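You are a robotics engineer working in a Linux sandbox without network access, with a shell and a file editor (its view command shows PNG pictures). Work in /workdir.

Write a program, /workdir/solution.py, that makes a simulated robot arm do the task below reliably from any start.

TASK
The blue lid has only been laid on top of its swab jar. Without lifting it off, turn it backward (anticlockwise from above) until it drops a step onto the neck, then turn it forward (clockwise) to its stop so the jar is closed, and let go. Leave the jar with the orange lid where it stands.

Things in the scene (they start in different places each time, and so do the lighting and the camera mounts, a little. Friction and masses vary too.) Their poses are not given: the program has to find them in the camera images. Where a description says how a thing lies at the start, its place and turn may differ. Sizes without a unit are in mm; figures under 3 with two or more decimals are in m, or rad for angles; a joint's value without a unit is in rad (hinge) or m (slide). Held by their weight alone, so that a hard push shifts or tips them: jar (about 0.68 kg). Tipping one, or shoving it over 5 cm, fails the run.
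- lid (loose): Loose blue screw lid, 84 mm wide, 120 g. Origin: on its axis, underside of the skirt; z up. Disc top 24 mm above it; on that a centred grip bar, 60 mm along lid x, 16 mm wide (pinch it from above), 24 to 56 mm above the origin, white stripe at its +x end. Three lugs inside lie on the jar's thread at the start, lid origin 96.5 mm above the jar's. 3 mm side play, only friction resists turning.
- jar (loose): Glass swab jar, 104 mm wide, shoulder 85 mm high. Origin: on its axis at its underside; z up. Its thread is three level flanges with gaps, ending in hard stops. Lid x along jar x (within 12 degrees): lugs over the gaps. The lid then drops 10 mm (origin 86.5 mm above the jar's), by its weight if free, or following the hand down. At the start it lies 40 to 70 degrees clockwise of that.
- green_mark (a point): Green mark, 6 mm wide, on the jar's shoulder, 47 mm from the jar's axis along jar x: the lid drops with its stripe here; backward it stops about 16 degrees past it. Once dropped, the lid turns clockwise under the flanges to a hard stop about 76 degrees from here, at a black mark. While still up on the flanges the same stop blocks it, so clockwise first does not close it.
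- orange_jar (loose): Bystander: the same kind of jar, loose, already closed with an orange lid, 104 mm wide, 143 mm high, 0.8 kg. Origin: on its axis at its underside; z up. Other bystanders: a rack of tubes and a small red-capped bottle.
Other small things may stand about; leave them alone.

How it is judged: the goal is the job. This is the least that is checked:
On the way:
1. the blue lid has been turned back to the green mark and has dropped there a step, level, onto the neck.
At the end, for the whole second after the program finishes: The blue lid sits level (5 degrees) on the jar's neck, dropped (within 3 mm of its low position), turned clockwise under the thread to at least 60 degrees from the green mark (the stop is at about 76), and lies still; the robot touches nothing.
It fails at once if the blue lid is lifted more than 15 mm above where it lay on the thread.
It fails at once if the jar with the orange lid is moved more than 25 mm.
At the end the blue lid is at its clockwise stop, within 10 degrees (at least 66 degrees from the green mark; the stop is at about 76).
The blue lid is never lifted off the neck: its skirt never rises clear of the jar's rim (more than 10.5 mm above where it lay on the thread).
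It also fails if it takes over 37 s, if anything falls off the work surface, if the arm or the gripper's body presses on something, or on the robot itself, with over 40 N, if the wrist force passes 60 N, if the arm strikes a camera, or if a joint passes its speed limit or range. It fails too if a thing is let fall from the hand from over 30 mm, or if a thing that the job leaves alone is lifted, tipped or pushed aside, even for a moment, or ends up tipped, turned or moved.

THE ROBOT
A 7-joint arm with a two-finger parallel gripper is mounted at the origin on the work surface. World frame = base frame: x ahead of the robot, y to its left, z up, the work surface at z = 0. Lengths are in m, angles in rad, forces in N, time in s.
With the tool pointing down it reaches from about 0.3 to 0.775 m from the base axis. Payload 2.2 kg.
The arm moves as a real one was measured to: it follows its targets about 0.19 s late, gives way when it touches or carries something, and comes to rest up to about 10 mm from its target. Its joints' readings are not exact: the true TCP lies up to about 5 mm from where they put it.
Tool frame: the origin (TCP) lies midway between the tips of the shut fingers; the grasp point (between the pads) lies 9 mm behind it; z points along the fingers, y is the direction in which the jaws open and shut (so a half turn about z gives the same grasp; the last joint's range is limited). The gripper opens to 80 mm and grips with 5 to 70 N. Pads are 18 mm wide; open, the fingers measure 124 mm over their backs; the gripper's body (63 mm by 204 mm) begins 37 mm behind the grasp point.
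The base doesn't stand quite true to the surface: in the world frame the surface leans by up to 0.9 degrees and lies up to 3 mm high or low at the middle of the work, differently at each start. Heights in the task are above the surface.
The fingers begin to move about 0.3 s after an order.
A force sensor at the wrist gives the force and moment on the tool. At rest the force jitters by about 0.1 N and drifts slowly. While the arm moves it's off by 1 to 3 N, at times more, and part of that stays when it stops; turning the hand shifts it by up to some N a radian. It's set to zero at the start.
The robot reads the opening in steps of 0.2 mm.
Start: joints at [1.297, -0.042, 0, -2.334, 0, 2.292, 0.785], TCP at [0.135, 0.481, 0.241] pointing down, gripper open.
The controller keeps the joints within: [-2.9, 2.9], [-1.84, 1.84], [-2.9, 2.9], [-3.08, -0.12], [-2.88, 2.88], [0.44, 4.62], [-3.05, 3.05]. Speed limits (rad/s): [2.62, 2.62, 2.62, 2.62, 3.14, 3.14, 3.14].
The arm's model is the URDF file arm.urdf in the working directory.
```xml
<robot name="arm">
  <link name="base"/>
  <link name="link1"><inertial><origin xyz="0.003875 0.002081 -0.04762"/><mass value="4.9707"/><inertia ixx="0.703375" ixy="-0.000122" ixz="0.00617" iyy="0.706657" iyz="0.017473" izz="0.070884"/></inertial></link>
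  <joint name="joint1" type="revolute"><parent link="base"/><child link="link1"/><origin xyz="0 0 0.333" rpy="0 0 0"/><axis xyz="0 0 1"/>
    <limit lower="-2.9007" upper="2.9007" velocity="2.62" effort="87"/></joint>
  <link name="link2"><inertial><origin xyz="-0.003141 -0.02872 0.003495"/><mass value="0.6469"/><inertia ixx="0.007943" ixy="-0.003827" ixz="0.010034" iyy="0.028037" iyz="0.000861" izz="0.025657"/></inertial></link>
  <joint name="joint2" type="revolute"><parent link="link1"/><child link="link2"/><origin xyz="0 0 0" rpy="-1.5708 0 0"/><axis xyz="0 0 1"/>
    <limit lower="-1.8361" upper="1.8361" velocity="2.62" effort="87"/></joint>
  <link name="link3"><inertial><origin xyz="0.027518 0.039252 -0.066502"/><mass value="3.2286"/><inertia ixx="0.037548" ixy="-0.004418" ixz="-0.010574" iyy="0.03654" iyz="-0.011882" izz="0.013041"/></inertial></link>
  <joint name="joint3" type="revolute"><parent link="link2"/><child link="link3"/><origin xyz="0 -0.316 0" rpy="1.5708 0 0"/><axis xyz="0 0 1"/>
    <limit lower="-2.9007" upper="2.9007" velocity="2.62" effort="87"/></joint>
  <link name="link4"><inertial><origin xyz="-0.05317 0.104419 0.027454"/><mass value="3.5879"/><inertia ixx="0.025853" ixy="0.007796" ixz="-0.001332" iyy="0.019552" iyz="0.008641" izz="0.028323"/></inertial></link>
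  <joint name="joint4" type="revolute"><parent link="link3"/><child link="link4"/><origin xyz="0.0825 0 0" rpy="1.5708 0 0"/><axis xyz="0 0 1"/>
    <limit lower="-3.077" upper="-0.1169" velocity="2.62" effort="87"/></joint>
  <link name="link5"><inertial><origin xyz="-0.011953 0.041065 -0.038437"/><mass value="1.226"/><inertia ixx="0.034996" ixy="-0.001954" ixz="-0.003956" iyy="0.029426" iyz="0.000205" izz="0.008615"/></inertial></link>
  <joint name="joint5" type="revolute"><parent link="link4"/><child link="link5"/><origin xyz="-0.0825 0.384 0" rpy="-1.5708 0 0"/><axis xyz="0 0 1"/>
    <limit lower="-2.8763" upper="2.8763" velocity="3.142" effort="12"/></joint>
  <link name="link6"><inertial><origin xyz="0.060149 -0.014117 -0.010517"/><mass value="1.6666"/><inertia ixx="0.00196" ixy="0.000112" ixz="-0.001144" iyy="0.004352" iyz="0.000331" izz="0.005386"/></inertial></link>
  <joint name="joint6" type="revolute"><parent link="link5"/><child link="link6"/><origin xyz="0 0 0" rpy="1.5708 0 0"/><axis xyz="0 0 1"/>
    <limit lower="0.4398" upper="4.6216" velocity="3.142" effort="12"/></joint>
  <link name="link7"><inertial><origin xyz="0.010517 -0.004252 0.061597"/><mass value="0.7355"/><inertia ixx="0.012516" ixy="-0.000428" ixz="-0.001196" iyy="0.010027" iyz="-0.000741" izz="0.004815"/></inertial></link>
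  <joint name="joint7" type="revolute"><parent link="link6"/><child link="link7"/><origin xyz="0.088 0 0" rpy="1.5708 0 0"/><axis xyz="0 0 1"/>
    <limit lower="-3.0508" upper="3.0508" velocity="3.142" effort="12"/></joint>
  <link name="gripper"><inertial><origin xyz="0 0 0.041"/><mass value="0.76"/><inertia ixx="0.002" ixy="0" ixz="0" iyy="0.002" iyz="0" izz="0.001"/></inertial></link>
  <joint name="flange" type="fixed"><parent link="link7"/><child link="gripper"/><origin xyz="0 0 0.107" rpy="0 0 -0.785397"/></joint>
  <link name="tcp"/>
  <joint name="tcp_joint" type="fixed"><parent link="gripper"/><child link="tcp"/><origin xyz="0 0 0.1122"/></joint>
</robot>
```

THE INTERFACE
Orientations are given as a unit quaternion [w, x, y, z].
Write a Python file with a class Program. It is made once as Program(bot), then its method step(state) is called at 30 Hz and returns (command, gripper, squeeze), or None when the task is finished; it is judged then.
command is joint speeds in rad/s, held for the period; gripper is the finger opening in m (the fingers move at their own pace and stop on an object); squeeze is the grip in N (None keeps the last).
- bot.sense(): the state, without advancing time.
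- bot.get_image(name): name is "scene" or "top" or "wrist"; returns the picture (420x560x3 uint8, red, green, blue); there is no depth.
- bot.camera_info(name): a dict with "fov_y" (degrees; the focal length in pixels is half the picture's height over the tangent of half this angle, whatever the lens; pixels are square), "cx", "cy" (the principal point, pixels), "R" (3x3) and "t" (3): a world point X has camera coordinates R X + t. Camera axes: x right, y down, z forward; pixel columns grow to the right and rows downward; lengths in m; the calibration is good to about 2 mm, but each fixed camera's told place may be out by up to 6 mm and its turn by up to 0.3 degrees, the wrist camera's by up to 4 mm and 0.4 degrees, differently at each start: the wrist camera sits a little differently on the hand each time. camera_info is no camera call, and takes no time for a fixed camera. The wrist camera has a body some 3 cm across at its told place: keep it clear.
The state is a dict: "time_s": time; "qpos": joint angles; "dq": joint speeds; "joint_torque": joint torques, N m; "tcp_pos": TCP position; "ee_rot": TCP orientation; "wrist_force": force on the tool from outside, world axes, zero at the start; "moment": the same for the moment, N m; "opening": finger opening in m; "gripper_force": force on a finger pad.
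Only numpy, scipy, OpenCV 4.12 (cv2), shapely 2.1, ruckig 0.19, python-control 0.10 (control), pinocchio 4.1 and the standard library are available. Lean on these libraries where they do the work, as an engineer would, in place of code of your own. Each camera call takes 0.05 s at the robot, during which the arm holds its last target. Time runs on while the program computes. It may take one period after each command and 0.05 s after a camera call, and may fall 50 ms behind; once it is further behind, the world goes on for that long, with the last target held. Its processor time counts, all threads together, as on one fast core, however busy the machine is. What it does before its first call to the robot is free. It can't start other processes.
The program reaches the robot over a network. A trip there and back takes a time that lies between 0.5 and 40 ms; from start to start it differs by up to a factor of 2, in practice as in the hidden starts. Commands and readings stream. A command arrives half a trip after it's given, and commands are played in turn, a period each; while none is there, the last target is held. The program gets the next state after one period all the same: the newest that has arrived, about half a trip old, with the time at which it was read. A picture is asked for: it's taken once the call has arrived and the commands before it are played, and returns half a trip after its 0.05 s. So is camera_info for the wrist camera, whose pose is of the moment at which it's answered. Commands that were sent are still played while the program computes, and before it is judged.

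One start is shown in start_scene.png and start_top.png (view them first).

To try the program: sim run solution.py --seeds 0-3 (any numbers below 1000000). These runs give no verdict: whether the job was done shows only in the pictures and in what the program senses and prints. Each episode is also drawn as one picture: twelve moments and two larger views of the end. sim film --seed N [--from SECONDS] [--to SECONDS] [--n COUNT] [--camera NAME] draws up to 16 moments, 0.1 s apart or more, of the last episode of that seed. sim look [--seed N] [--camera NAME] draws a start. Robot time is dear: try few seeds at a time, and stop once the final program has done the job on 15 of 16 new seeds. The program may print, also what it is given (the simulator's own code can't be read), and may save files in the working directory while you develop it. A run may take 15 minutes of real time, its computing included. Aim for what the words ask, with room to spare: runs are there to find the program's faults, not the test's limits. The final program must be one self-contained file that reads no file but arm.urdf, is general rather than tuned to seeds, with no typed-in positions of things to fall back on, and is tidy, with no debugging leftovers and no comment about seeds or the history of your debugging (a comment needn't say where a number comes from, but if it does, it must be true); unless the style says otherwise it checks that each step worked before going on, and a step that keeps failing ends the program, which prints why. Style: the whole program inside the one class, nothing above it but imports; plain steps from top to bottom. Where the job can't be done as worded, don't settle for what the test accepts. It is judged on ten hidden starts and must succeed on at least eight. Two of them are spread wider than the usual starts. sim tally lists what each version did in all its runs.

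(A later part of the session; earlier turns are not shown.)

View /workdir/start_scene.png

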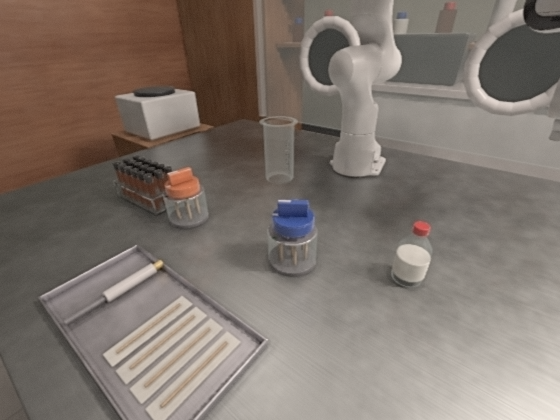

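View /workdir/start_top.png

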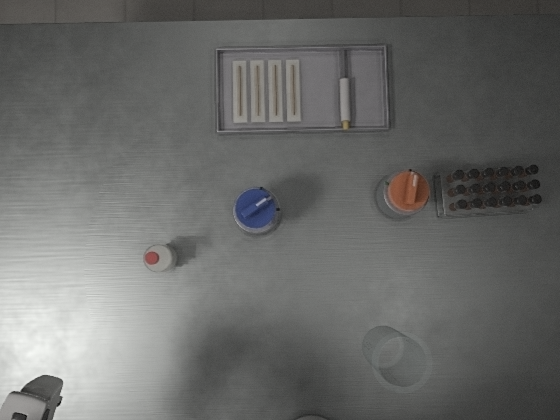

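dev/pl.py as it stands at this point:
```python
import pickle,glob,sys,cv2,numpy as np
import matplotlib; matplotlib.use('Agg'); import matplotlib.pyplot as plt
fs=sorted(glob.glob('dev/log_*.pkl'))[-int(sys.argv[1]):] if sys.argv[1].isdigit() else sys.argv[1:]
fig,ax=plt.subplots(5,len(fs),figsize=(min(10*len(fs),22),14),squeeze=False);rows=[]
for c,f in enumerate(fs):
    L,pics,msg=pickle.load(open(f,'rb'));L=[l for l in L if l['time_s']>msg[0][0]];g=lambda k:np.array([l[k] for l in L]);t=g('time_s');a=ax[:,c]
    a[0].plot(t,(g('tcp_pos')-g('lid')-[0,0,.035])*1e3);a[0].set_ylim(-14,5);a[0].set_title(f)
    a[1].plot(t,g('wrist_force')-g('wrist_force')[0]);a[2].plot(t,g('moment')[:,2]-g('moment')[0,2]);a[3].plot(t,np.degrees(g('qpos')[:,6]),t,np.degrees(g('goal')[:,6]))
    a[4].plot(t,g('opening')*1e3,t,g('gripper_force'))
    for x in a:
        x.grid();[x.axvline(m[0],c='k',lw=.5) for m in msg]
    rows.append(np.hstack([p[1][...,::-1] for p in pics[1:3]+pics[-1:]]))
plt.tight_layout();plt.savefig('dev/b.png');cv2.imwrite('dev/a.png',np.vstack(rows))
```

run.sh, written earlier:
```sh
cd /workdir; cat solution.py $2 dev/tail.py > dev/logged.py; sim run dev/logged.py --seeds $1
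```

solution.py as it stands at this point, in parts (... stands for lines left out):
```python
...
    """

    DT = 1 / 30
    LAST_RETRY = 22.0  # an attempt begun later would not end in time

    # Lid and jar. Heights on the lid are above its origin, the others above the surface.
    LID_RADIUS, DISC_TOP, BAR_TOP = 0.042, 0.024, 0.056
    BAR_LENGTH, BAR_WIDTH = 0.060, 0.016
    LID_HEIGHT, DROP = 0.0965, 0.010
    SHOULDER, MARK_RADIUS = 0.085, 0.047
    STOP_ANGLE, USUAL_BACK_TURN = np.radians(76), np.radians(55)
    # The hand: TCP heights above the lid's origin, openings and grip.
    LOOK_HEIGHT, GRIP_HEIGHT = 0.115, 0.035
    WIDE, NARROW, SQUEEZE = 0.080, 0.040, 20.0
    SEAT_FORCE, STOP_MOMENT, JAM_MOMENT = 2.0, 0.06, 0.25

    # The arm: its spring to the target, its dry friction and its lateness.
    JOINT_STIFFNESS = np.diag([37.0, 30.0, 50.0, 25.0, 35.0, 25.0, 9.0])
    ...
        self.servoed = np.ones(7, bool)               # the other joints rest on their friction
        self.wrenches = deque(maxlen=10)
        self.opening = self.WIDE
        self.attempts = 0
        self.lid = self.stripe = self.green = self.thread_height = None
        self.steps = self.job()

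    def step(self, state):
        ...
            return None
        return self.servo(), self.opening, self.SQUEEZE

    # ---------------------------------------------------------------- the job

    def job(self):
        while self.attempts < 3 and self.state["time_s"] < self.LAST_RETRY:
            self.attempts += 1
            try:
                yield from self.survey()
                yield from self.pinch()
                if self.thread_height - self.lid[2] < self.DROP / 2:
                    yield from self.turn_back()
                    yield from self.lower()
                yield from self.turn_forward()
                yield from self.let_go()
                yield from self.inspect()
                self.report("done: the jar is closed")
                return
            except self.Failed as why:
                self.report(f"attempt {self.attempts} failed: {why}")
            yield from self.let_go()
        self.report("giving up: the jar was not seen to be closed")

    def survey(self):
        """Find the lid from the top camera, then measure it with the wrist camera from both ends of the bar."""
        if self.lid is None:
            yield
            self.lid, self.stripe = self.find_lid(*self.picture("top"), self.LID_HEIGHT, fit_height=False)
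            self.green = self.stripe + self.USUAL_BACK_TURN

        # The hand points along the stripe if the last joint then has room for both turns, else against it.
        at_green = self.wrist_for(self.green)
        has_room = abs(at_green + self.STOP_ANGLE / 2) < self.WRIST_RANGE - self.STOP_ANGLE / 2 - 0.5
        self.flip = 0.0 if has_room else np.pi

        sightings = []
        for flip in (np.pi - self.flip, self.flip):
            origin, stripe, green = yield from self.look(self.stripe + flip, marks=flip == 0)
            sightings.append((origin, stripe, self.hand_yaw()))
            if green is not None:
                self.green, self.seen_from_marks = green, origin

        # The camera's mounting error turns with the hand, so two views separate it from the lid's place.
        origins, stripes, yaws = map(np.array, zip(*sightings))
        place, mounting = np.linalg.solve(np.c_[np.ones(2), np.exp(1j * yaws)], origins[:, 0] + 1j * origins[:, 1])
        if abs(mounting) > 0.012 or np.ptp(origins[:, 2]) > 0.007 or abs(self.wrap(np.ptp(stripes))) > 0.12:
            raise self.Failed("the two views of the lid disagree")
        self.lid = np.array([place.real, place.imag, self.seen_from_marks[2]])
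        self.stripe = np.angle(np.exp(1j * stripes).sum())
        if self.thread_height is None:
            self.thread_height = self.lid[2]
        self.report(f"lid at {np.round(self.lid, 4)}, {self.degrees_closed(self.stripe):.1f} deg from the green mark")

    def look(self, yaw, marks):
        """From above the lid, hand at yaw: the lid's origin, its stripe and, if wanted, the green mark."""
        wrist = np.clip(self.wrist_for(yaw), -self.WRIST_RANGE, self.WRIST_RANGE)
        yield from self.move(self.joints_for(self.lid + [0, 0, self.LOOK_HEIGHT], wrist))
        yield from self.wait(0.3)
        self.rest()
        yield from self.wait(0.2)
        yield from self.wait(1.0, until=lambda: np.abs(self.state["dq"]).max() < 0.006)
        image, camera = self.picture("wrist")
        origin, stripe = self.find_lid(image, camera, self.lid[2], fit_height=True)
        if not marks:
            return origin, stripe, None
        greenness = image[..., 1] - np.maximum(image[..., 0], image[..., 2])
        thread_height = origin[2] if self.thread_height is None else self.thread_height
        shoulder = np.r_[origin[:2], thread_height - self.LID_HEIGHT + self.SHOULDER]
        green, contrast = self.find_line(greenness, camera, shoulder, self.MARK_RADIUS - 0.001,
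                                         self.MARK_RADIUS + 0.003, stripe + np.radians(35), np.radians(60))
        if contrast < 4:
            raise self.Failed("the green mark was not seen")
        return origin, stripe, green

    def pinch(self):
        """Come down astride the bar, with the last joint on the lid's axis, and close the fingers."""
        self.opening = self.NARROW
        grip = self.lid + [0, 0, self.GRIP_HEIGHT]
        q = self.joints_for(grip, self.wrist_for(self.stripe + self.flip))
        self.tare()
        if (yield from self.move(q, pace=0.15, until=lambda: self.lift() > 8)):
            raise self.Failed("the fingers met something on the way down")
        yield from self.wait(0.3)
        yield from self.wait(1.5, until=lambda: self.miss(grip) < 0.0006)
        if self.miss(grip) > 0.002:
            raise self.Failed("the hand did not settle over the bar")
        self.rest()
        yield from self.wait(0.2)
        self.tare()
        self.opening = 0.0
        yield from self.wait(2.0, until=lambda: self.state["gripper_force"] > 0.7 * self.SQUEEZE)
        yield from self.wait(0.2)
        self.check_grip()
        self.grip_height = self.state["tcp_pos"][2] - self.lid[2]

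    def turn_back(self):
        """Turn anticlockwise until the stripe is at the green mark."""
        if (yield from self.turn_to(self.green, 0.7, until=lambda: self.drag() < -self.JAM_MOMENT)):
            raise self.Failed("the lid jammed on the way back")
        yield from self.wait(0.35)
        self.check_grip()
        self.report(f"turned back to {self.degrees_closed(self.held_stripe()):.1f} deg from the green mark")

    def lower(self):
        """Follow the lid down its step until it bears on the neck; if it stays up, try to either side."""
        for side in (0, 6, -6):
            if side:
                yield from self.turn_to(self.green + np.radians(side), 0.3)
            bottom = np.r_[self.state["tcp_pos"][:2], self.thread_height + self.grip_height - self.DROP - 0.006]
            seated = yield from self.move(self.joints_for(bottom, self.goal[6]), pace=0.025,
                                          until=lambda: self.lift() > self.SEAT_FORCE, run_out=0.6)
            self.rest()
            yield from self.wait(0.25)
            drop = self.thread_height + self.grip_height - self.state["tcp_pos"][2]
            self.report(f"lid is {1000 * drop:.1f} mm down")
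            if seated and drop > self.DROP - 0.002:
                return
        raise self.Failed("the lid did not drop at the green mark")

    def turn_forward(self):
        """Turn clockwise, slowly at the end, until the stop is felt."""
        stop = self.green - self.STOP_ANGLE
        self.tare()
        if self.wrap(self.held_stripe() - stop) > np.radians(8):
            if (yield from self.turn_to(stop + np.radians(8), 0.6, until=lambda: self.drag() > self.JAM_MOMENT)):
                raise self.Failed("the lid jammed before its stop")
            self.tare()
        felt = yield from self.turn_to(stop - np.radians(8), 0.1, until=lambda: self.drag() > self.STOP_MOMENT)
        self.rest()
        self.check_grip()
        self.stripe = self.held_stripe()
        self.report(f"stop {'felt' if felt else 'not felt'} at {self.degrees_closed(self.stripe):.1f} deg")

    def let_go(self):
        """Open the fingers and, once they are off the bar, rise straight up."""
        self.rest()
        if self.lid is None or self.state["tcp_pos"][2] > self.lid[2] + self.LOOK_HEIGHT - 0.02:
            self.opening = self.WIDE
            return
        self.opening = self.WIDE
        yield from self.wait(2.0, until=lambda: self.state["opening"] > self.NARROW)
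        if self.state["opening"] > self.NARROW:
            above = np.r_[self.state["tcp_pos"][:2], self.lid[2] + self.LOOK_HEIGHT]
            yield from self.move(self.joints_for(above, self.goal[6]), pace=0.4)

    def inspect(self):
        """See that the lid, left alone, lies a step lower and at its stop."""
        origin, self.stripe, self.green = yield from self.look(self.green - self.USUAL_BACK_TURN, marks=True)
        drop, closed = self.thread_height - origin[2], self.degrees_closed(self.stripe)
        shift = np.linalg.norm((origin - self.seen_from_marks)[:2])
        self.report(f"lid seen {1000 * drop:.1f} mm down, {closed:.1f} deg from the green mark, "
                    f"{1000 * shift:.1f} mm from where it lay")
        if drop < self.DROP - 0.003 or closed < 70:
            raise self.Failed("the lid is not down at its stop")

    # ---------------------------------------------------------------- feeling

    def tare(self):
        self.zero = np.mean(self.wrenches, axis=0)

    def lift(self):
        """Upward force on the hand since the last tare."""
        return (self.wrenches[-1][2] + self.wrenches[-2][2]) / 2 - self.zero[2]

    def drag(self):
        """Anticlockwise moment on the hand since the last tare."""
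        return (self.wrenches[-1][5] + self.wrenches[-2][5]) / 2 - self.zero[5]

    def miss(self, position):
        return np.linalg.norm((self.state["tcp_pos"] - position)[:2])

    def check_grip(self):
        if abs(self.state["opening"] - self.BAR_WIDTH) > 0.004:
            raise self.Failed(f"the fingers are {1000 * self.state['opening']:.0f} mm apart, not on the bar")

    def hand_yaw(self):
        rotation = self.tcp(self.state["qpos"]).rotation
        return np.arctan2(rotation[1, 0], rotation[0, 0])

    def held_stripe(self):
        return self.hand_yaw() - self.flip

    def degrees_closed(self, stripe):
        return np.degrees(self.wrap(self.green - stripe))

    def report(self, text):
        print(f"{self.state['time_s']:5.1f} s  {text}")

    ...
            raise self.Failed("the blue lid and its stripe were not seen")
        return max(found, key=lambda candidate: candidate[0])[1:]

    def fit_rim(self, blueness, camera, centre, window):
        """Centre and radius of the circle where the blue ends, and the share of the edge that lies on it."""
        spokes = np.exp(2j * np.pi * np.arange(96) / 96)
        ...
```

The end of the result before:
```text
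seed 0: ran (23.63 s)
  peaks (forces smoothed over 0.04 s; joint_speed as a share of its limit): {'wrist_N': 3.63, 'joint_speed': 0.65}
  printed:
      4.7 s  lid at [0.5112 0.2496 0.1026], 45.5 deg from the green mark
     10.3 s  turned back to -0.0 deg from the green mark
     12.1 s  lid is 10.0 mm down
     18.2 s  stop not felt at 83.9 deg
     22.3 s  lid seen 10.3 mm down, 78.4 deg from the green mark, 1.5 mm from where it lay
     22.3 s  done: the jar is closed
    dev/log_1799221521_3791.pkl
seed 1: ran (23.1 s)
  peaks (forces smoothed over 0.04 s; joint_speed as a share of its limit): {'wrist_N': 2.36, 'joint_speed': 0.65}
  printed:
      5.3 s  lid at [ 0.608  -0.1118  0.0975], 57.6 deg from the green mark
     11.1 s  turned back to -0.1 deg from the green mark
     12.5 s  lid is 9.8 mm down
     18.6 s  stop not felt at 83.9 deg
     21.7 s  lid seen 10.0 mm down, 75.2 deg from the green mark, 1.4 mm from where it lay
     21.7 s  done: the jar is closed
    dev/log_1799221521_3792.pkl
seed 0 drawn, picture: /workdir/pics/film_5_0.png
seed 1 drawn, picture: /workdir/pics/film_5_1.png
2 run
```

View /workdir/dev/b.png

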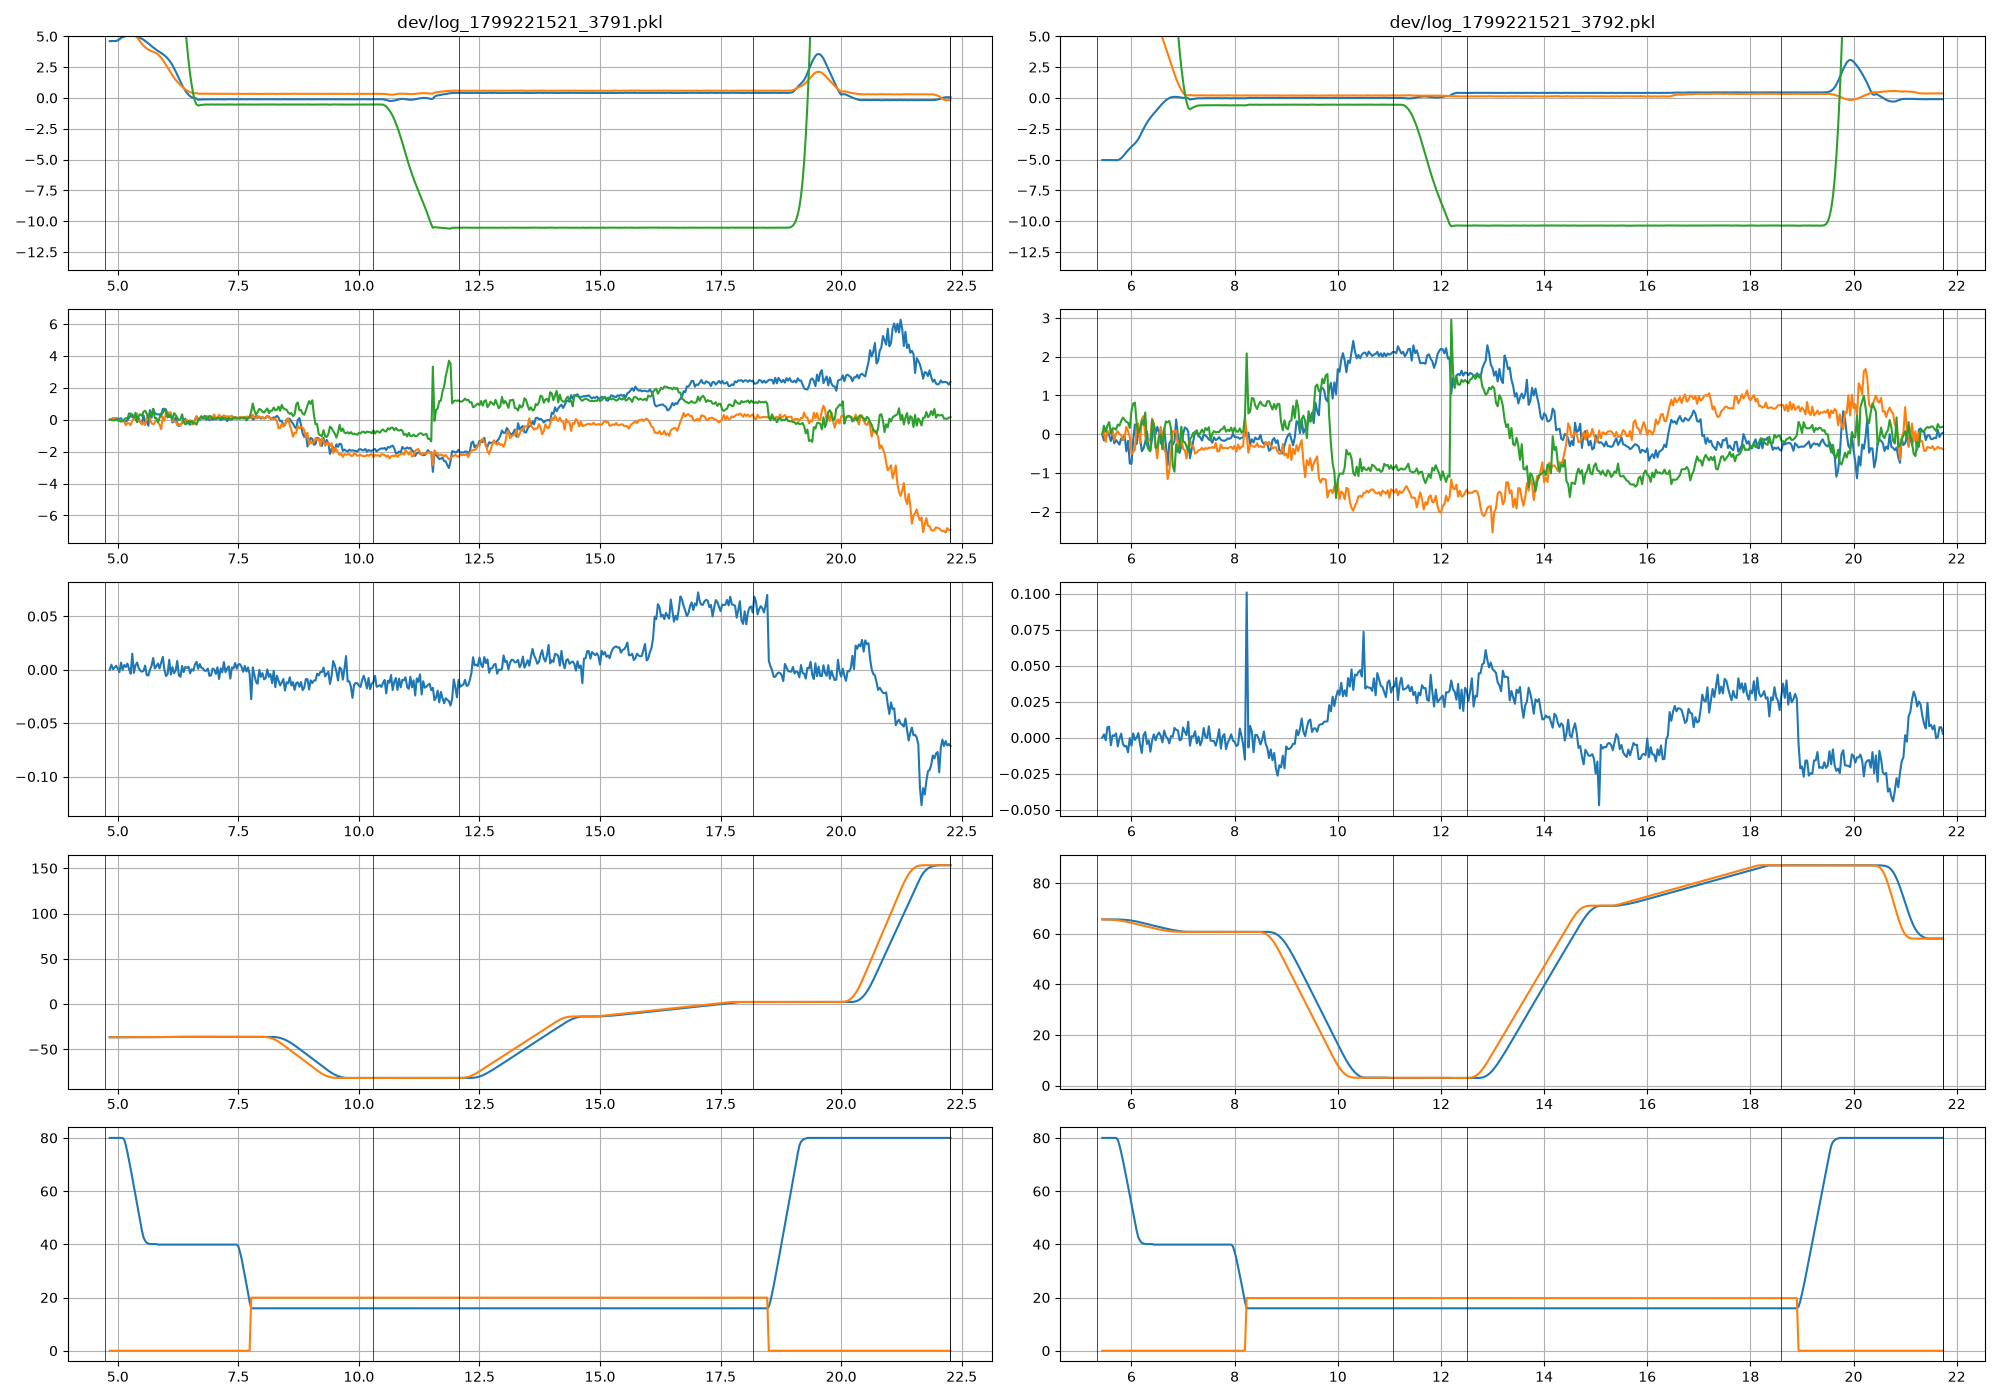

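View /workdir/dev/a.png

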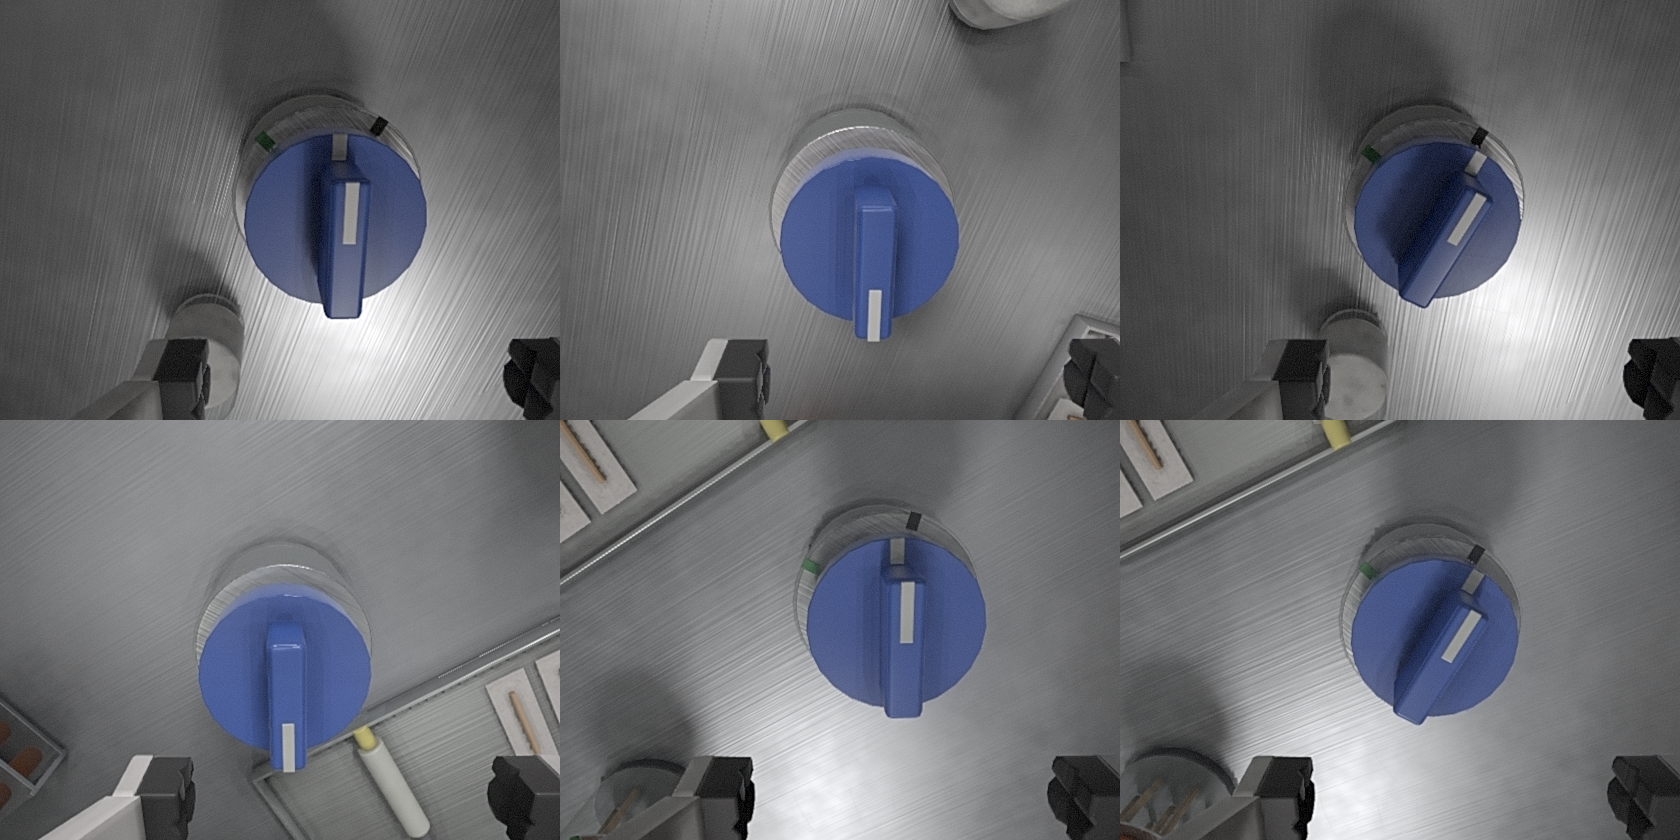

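```bash
cd /workdir; python3 - <<'E'
s=open('solution.py').read()
a=s.index('    # ---------------------------------------------------------------- the job');b=s.index('    def miss(self')
job='''    # ---------------------------------------------------------------- the job

    def job(self):
        try:
            yield from self.repeat(self.spot)
            yield from self.repeat(self.survey)
            for _ in range(self.TRIES):
                try:
                    yield from self.pinch()
                    if self.thread_height - self.lid[2] < self.DROP / 2:
                        yield from self.turn_back()
                        yield from self.lower()
                    yield from self.turn_forward()
                except self.Failed as why:
                    self.report(f"letting go, because {why}")
                yield from self.repeat(self.let_go)
                if (yield from self.repeat(self.inspect)):
                    self.report("done: the jar is closed")
                    return
                if self.state["time_s"] > self.LAST_RETRY:
                    break
            raise self.Failed("the lid is not down at its stop, and no time or try is left")
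        except self.Failed as why:
            self.report(f"giving up: {why}")

    def repeat(self, action):
        """Run a step, again if it fails; its last failure is passed on."""
        for _ in range(self.TRIES - 1):
            try:
                return (yield from action())
            except self.Failed as why:
                self.report(f"trying again, because {why}")
        return (yield from action())

    def spot(self):
        """Find the lid roughly with the top camera."""
        yield
        self.lid, self.stripe = self.find_lid(*self.picture("top"), self.LID_HEIGHT, fit_height=False)

    def survey(self):
        """Measure the lid and the green mark with the wrist camera, from both ends of the bar."""
        self.green = self.stripe + self.USUAL_BACK_TURN
        self.mounting, self.flip = 0j, 0.0
        self.make_wrist_room(margin=0.5)
        along_bar, sightings = self.stripe, []
        for flip in (np.pi - self.flip, self.flip):
            image, camera = yield from self.look(along_bar + flip)
            sightings.append((self.lid, self.stripe, self.hand_yaw()))
            if flip == 0:
                self.thread_height = self.lid[2]
                self.green = self.find_green(image, camera)

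        # The camera's mounting error turns with the hand, so two views tell it from the lid's place.
        origins, stripes, yaws = map(np.array, zip(*sightings))
        place, self.mounting = np.linalg.solve(np.c_[np.ones(2), np.exp(1j * yaws)],
                                               origins[:, 0] + 1j * origins[:, 1])
        if abs(self.mounting) > 0.012 or np.ptp(origins[:, 2]) > 0.007 or abs(self.wrap(np.ptp(stripes))) > 0.12:
            raise self.Failed("the two views of the lid disagree")
        self.lid = np.array([place.real, place.imag, self.thread_height])
        self.stripe = np.angle(np.exp(1j * stripes).sum())
        self.start_place, self.start_green = self.lid[:2], self.green
        self.report(f"lid at {np.round(self.lid, 4)}, {self.degrees_closed(self.stripe):.1f} deg from the green mark")

    def pinch(self):
        """Come down astride the bar, with the last joint on the lid's axis, and close the fingers."""
        self.opening = self.NARROW
        self.make_wrist_room(margin=0.2)
        wrist = self.wrist_for(self.stripe + self.flip)
        grip = self.lid + [0, 0, self.GRIP_HEIGHT]
        yield from self.move(self.joints_for(self.lid + [0, 0, self.LOOK_HEIGHT], wrist))
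        self.tare()
        if (yield from self.move(self.joints_for(grip, wrist), pace=0.15, until=lambda: self.lift() > self.BUMP_FORCE)):
            raise self.Failed("the fingers met something on the way down")
        yield from self.wait(0.3)
        yield from self.wait(1.5, until=lambda: self.miss(grip) < 0.0006)
        if self.miss(grip) > 0.002:
            raise self.Failed("the hand did not settle over the bar")
        self.rest()
        self.opening = 0.0
        yield from self.wait(0.3)
        self.tare()
        yield from self.wait(2.0, until=lambda: self.state["gripper_force"] > 0.7 * self.SQUEEZE)
        yield from self.wait(0.1)
        self.check_grip()
        self.grip_height = self.state["tcp_pos"][2] - self.lid[2]

    def turn_back(self):
        """Turn anticlockwise until the stripe is at the green mark."""
        if (yield from self.turn_to(self.green, 0.8, until=lambda: self.drag() < -self.JAM_MOMENT)):
            raise self.Failed("the lid jammed on the way back")
        self.check_grip()
        self.report(f"turned back to {self.degrees_closed(self.held_stripe()):.1f} deg from the green mark")

    def lower(self):
        """Follow the lid down its step until it bears on the neck; if it stays up, try to either side."""
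        tcp_on_thread = self.thread_height + self.grip_height
        for side in (0, 6, -6):
            if side:
                yield from self.turn_to(self.green + np.radians(side), 0.3)
            below_seat = np.r_[self.state["tcp_pos"][:2], tcp_on_thread - self.DROP - 0.006]
            seated = yield from self.move(self.joints_for(below_seat, self.goal[6]), pace=0.025,
                                          until=lambda: self.lift() > self.SEAT_FORCE, run_out=0.6)
            self.rest()
            yield from self.wait(0.3)
            drop = tcp_on_thread - self.state["tcp_pos"][2]
            self.report(f"lid is {1000 * drop:.1f} mm down")
            if seated and drop > self.DROP - 0.002:
                return
        raise self.Failed("the lid did not drop at the green mark")

    def turn_forward(self):
        """Turn clockwise, creeping at the end until the stop is felt: the loose jar spins very easily."""
        stop = self.green - self.STOP_ANGLE
        self.tare()
        if self.wrap(self.held_stripe() - stop) > self.CREEP_ANGLE:
            if (yield from self.turn_to(stop + self.CREEP_ANGLE, 0.7, until=lambda: self.drag() > self.JAM_MOMENT)):
                raise self.Failed("the lid jammed before its stop")
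            yield from self.wait(0.2)
            self.tare()
        felt = yield from self.turn_to(stop - self.CREEP_ANGLE, 0.1, until=lambda: self.drag() > self.STOP_MOMENT)
        if not felt:
            raise self.Failed("the stop was not felt")
        self.check_grip()
        self.report(f"stop felt at {self.degrees_closed(self.held_stripe()):.1f} deg from the green mark")

    def let_go(self):
        """Open the fingers and, once they are off the bar, rise straight up."""
        def is_open():
            return self.state["opening"] > self.NARROW - 0.005

        self.rest()
        self.opening = self.NARROW
        yield from self.wait(1.5, until=is_open)
        if not is_open():
            raise self.Failed("the fingers did not open")
        above = np.r_[self.state["tcp_pos"][:2], self.lid[2] + self.LOOK_HEIGHT]
        yield from self.move(self.joints_for(above, self.goal[6]), pace=0.4)

    def inspect(self):
        """Whether the lid, left alone, is seen a step lower and at its stop."""
        image, camera = yield from self.look(self.green - self.USUAL_BACK_TURN)
        self.green = self.find_green(image, camera)
        drop, closed = self.thread_height - self.lid[2], self.degrees_closed(self.stripe)
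        shift = self.lid[:2] - self.start_place - self.camera_error()[:2]
        self.lid = self.lid - self.camera_error()
        self.report(f"lid seen {1000 * drop:.1f} mm down and {closed:.1f} deg from the green mark; it has shifted "
                    f"{1000 * np.linalg.norm(shift):.1f} mm, the jar has turned "
                    f"{np.degrees(self.wrap(self.green - self.start_green)):.1f} deg")
        return drop > self.DROP - 0.003 and closed > 70

    def look(self, yaw):
        """Stand still above the lid with the hand at yaw, and measure the lid and its stripe afresh."""
        self.opening = self.WIDE
        wrist = np.clip(self.wrist_for(yaw), -self.WRIST_RANGE, self.WRIST_RANGE)
        yield from self.move(self.joints_for(self.lid + [0, 0, self.LOOK_HEIGHT], wrist), run_out=0.3)
        self.rest()
        yield from self.wait(0.2)
        yield from self.wait(1.0, until=lambda: np.abs(self.state["dq"]).max() < 0.006)
        image, camera = self.picture("wrist")
        error = self.mounting * np.exp(1j * self.hand_yaw())
        camera[:, 3] += camera[:, :2] @ [error.real, error.imag]
        self.lid, self.stripe = self.find_lid(image, camera, self.lid[2], fit_height=True)
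        return image, camera

    def make_wrist_room(self, margin):
        """Take the bar the other way round if the last joint would run out of range."""
        midway = self.wrist_for(self.green - self.STOP_ANGLE / 2 + self.flip)
        if abs(midway) + self.STOP_ANGLE / 2 + margin > self.WRIST_RANGE:
            self.flip = np.pi - self.flip

    # ---------------------------------------------------------------- feeling

    def tare(self):
        self.zero = np.median(self.wrenches, axis=0)

    def lift(self):
        """Upward force on the hand since the last tare."""
        return np.mean(np.array(self.wrenches)[-2:, 2]) - self.zero[2]

    def drag(self):
        """Anticlockwise moment on the hand since the last tare."""
        return np.median(np.array(self.wrenches)[-5:, 5]) - self.zero[5]

'''
job=job.replace('''        shift = self.lid[:2] - self.start_place - self.camera_error()[:2]
        self.lid = self.lid - self.camera_error()
''','').replace("np.linalg.norm(shift)","np.linalg.norm(self.lid[:2] - self.start_place)")
s=s[:a]+job+s[b:]
s=s.replace('''    def fit_rim(self''','''    def find_green(self, image, camera):
        """The bearing of the green mark on the jar's shoulder."""
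        greenness = image[..., 1] - np.maximum(image[..., 0], image[..., 2])
        shoulder = np.r_[self.lid[:2], self.thread_height - self.LID_HEIGHT + self.SHOULDER]
        green, contrast = self.find_line(greenness, camera, shoulder, self.MARK_RADIUS - 0.001,
                                         self.MARK_RADIUS + 0.003, self.stripe + np.radians(35), np.radians(60))
        if contrast < 4:
            raise self.Failed("the green mark was not seen")
        return green

    def fit_rim(self''')
s=s.replace("    LAST_RETRY = 22.0  # an attempt begun later would not end in time\n","    TRIES = 3\n    LAST_RETRY = 22.0  # a try begun later would not end in time\n")
s=s.replace("    SEAT_FORCE, STOP_MOMENT, JAM_MOMENT = 2.0, 0.06, 0.25\n","""
    # Touch: what counts as contact, and how far either side of the expected stop to feel for it.
    SEAT_FORCE, BUMP_FORCE = 2.0, 8.0
    STOP_MOMENT, JAM_MOMENT = 0.02, 0.15
    CREEP_ANGLE = np.radians(7)
""")
s=s.replace("    BAR_LENGTH, BAR_WIDTH = 0.060, 0.016\n","    BAR_WIDTH = 0.016\n")
s=s.replace("""        self.attempts = 0
        self.lid = self.stripe = self.green = self.thread_height = None
""","""        self.zero = np.zeros(6)
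        self.lid = self.stripe = self.green = None    # the lid's origin; bearings of stripe and mark
        self.start_place = self.start_green = None
        self.thread_height = None                     # of the lid's origin before it drops
        self.grip_height = None                       # of the TCP above the held lid's origin
        self.flip = 0.0                               # 0: hand x along the stripe; pi: against it
        self.mounting = 0j                            # the wrist camera's level error, x + iy
""")
open('solution.py','w').write(s)
E
bash dev/run.sh 2-5; python3 dev/pl.py 4
```

View /workdir/dev/b.png

View /workdir/dev/a.png

```text
seed 2: ran (21.97 s)
  peaks (forces smoothed over 0.04 s; joint_speed as a share of its limit): {'wrist_N': 3.02, 'joint_speed': 0.65}
  printed:
      4.7 s  lid at [0.4492 0.2347 0.0979], 57.9 deg from the green mark
     10.3 s  turned back to 0.1 deg from the green mark
     12.2 s  lid is 10.0 mm down
     16.4 s  stop felt at 75.1 deg from the green mark
     20.6 s  lid seen 10.2 mm down and 75.1 deg from the green mark; it has shifted 1.1 mm, the jar has turned -0.6 deg
     20.6 s  done: the jar is closed
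    dev/log_1799221611_5325.pkl
seed 3: ran (21.61 s)
  peaks (forces smoothed over 0.04 s; joint_speed as a share of its limit): {'wrist_N': 3.04, 'joint_speed': 0.65}
  printed:
      5.4 s  lid at [ 0.562  -0.1449  0.0965], 59.1 deg from the green mark
     10.9 s  turned back to 0.1 deg from the green mark
     12.6 s  lid is 9.9 mm down
     17.2 s  stop felt at 77.4 deg from the green mark
     20.2 s  lid seen 10.1 mm down and 80.0 deg from the green mark; it has shifted 0.6 mm, the jar has turned -0.1 deg
     20.2 s  done: the jar is closed
    dev/log_1799221611_5324.pkl
seed 4: ran (21.42 s)
  peaks (forces smoothed over 0.04 s; joint_speed as a share of its limit): {'wrist_N': 3.41, 'joint_speed': 0.64}
  printed:
      4.9 s  lid at [0.574  0.1536 0.0962], 54.6 deg from the green mark
     10.3 s  turned back to 0.1 deg from the green mark
     12.0 s  lid is 9.9 mm down
     15.9 s  stop felt at 73.6 deg from the green mark
     20.1 s  lid seen 10.0 mm down and 75.4 deg from the green mark; it has shifted 0.3 mm, the jar has turned 0.1 deg
     20.1 s  done: the jar is closed
    dev/log_1799221611_5326.pkl
seed 5: ran (21.36 s)
  peaks (forces smoothed over 0.04 s; joint_speed as a share of its limit): {'wrist_N': 3.47, 'joint_speed': 0.65}
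  printed:
      5.6 s  lid at [ 0.5548 -0.2357  0.091 ], 56.8 deg from the green mark
     11.0 s  turned back to 0.1 deg from the green mark
     12.7 s  lid is 9.9 mm down
     17.0 s  stop felt at 75.9 deg from the green mark
     20.0 s  lid seen 10.0 mm down and 76.7 deg from the green mark; it has shifted 0.7 mm, the jar has turned 0.2 deg
     20.0 s  done: the jar is closed
    dev/log_1799221611_5332.pkl
seed 2 drawn, picture: /workdir/pics/film_9_2.png
seed 3 drawn, picture: /workdir/pics/film_9_3.png
seed 4 drawn, picture: /workdir/pics/film_9_4.png
seed 5 drawn, picture: /workdir/pics/film_9_5.png
4 run
```

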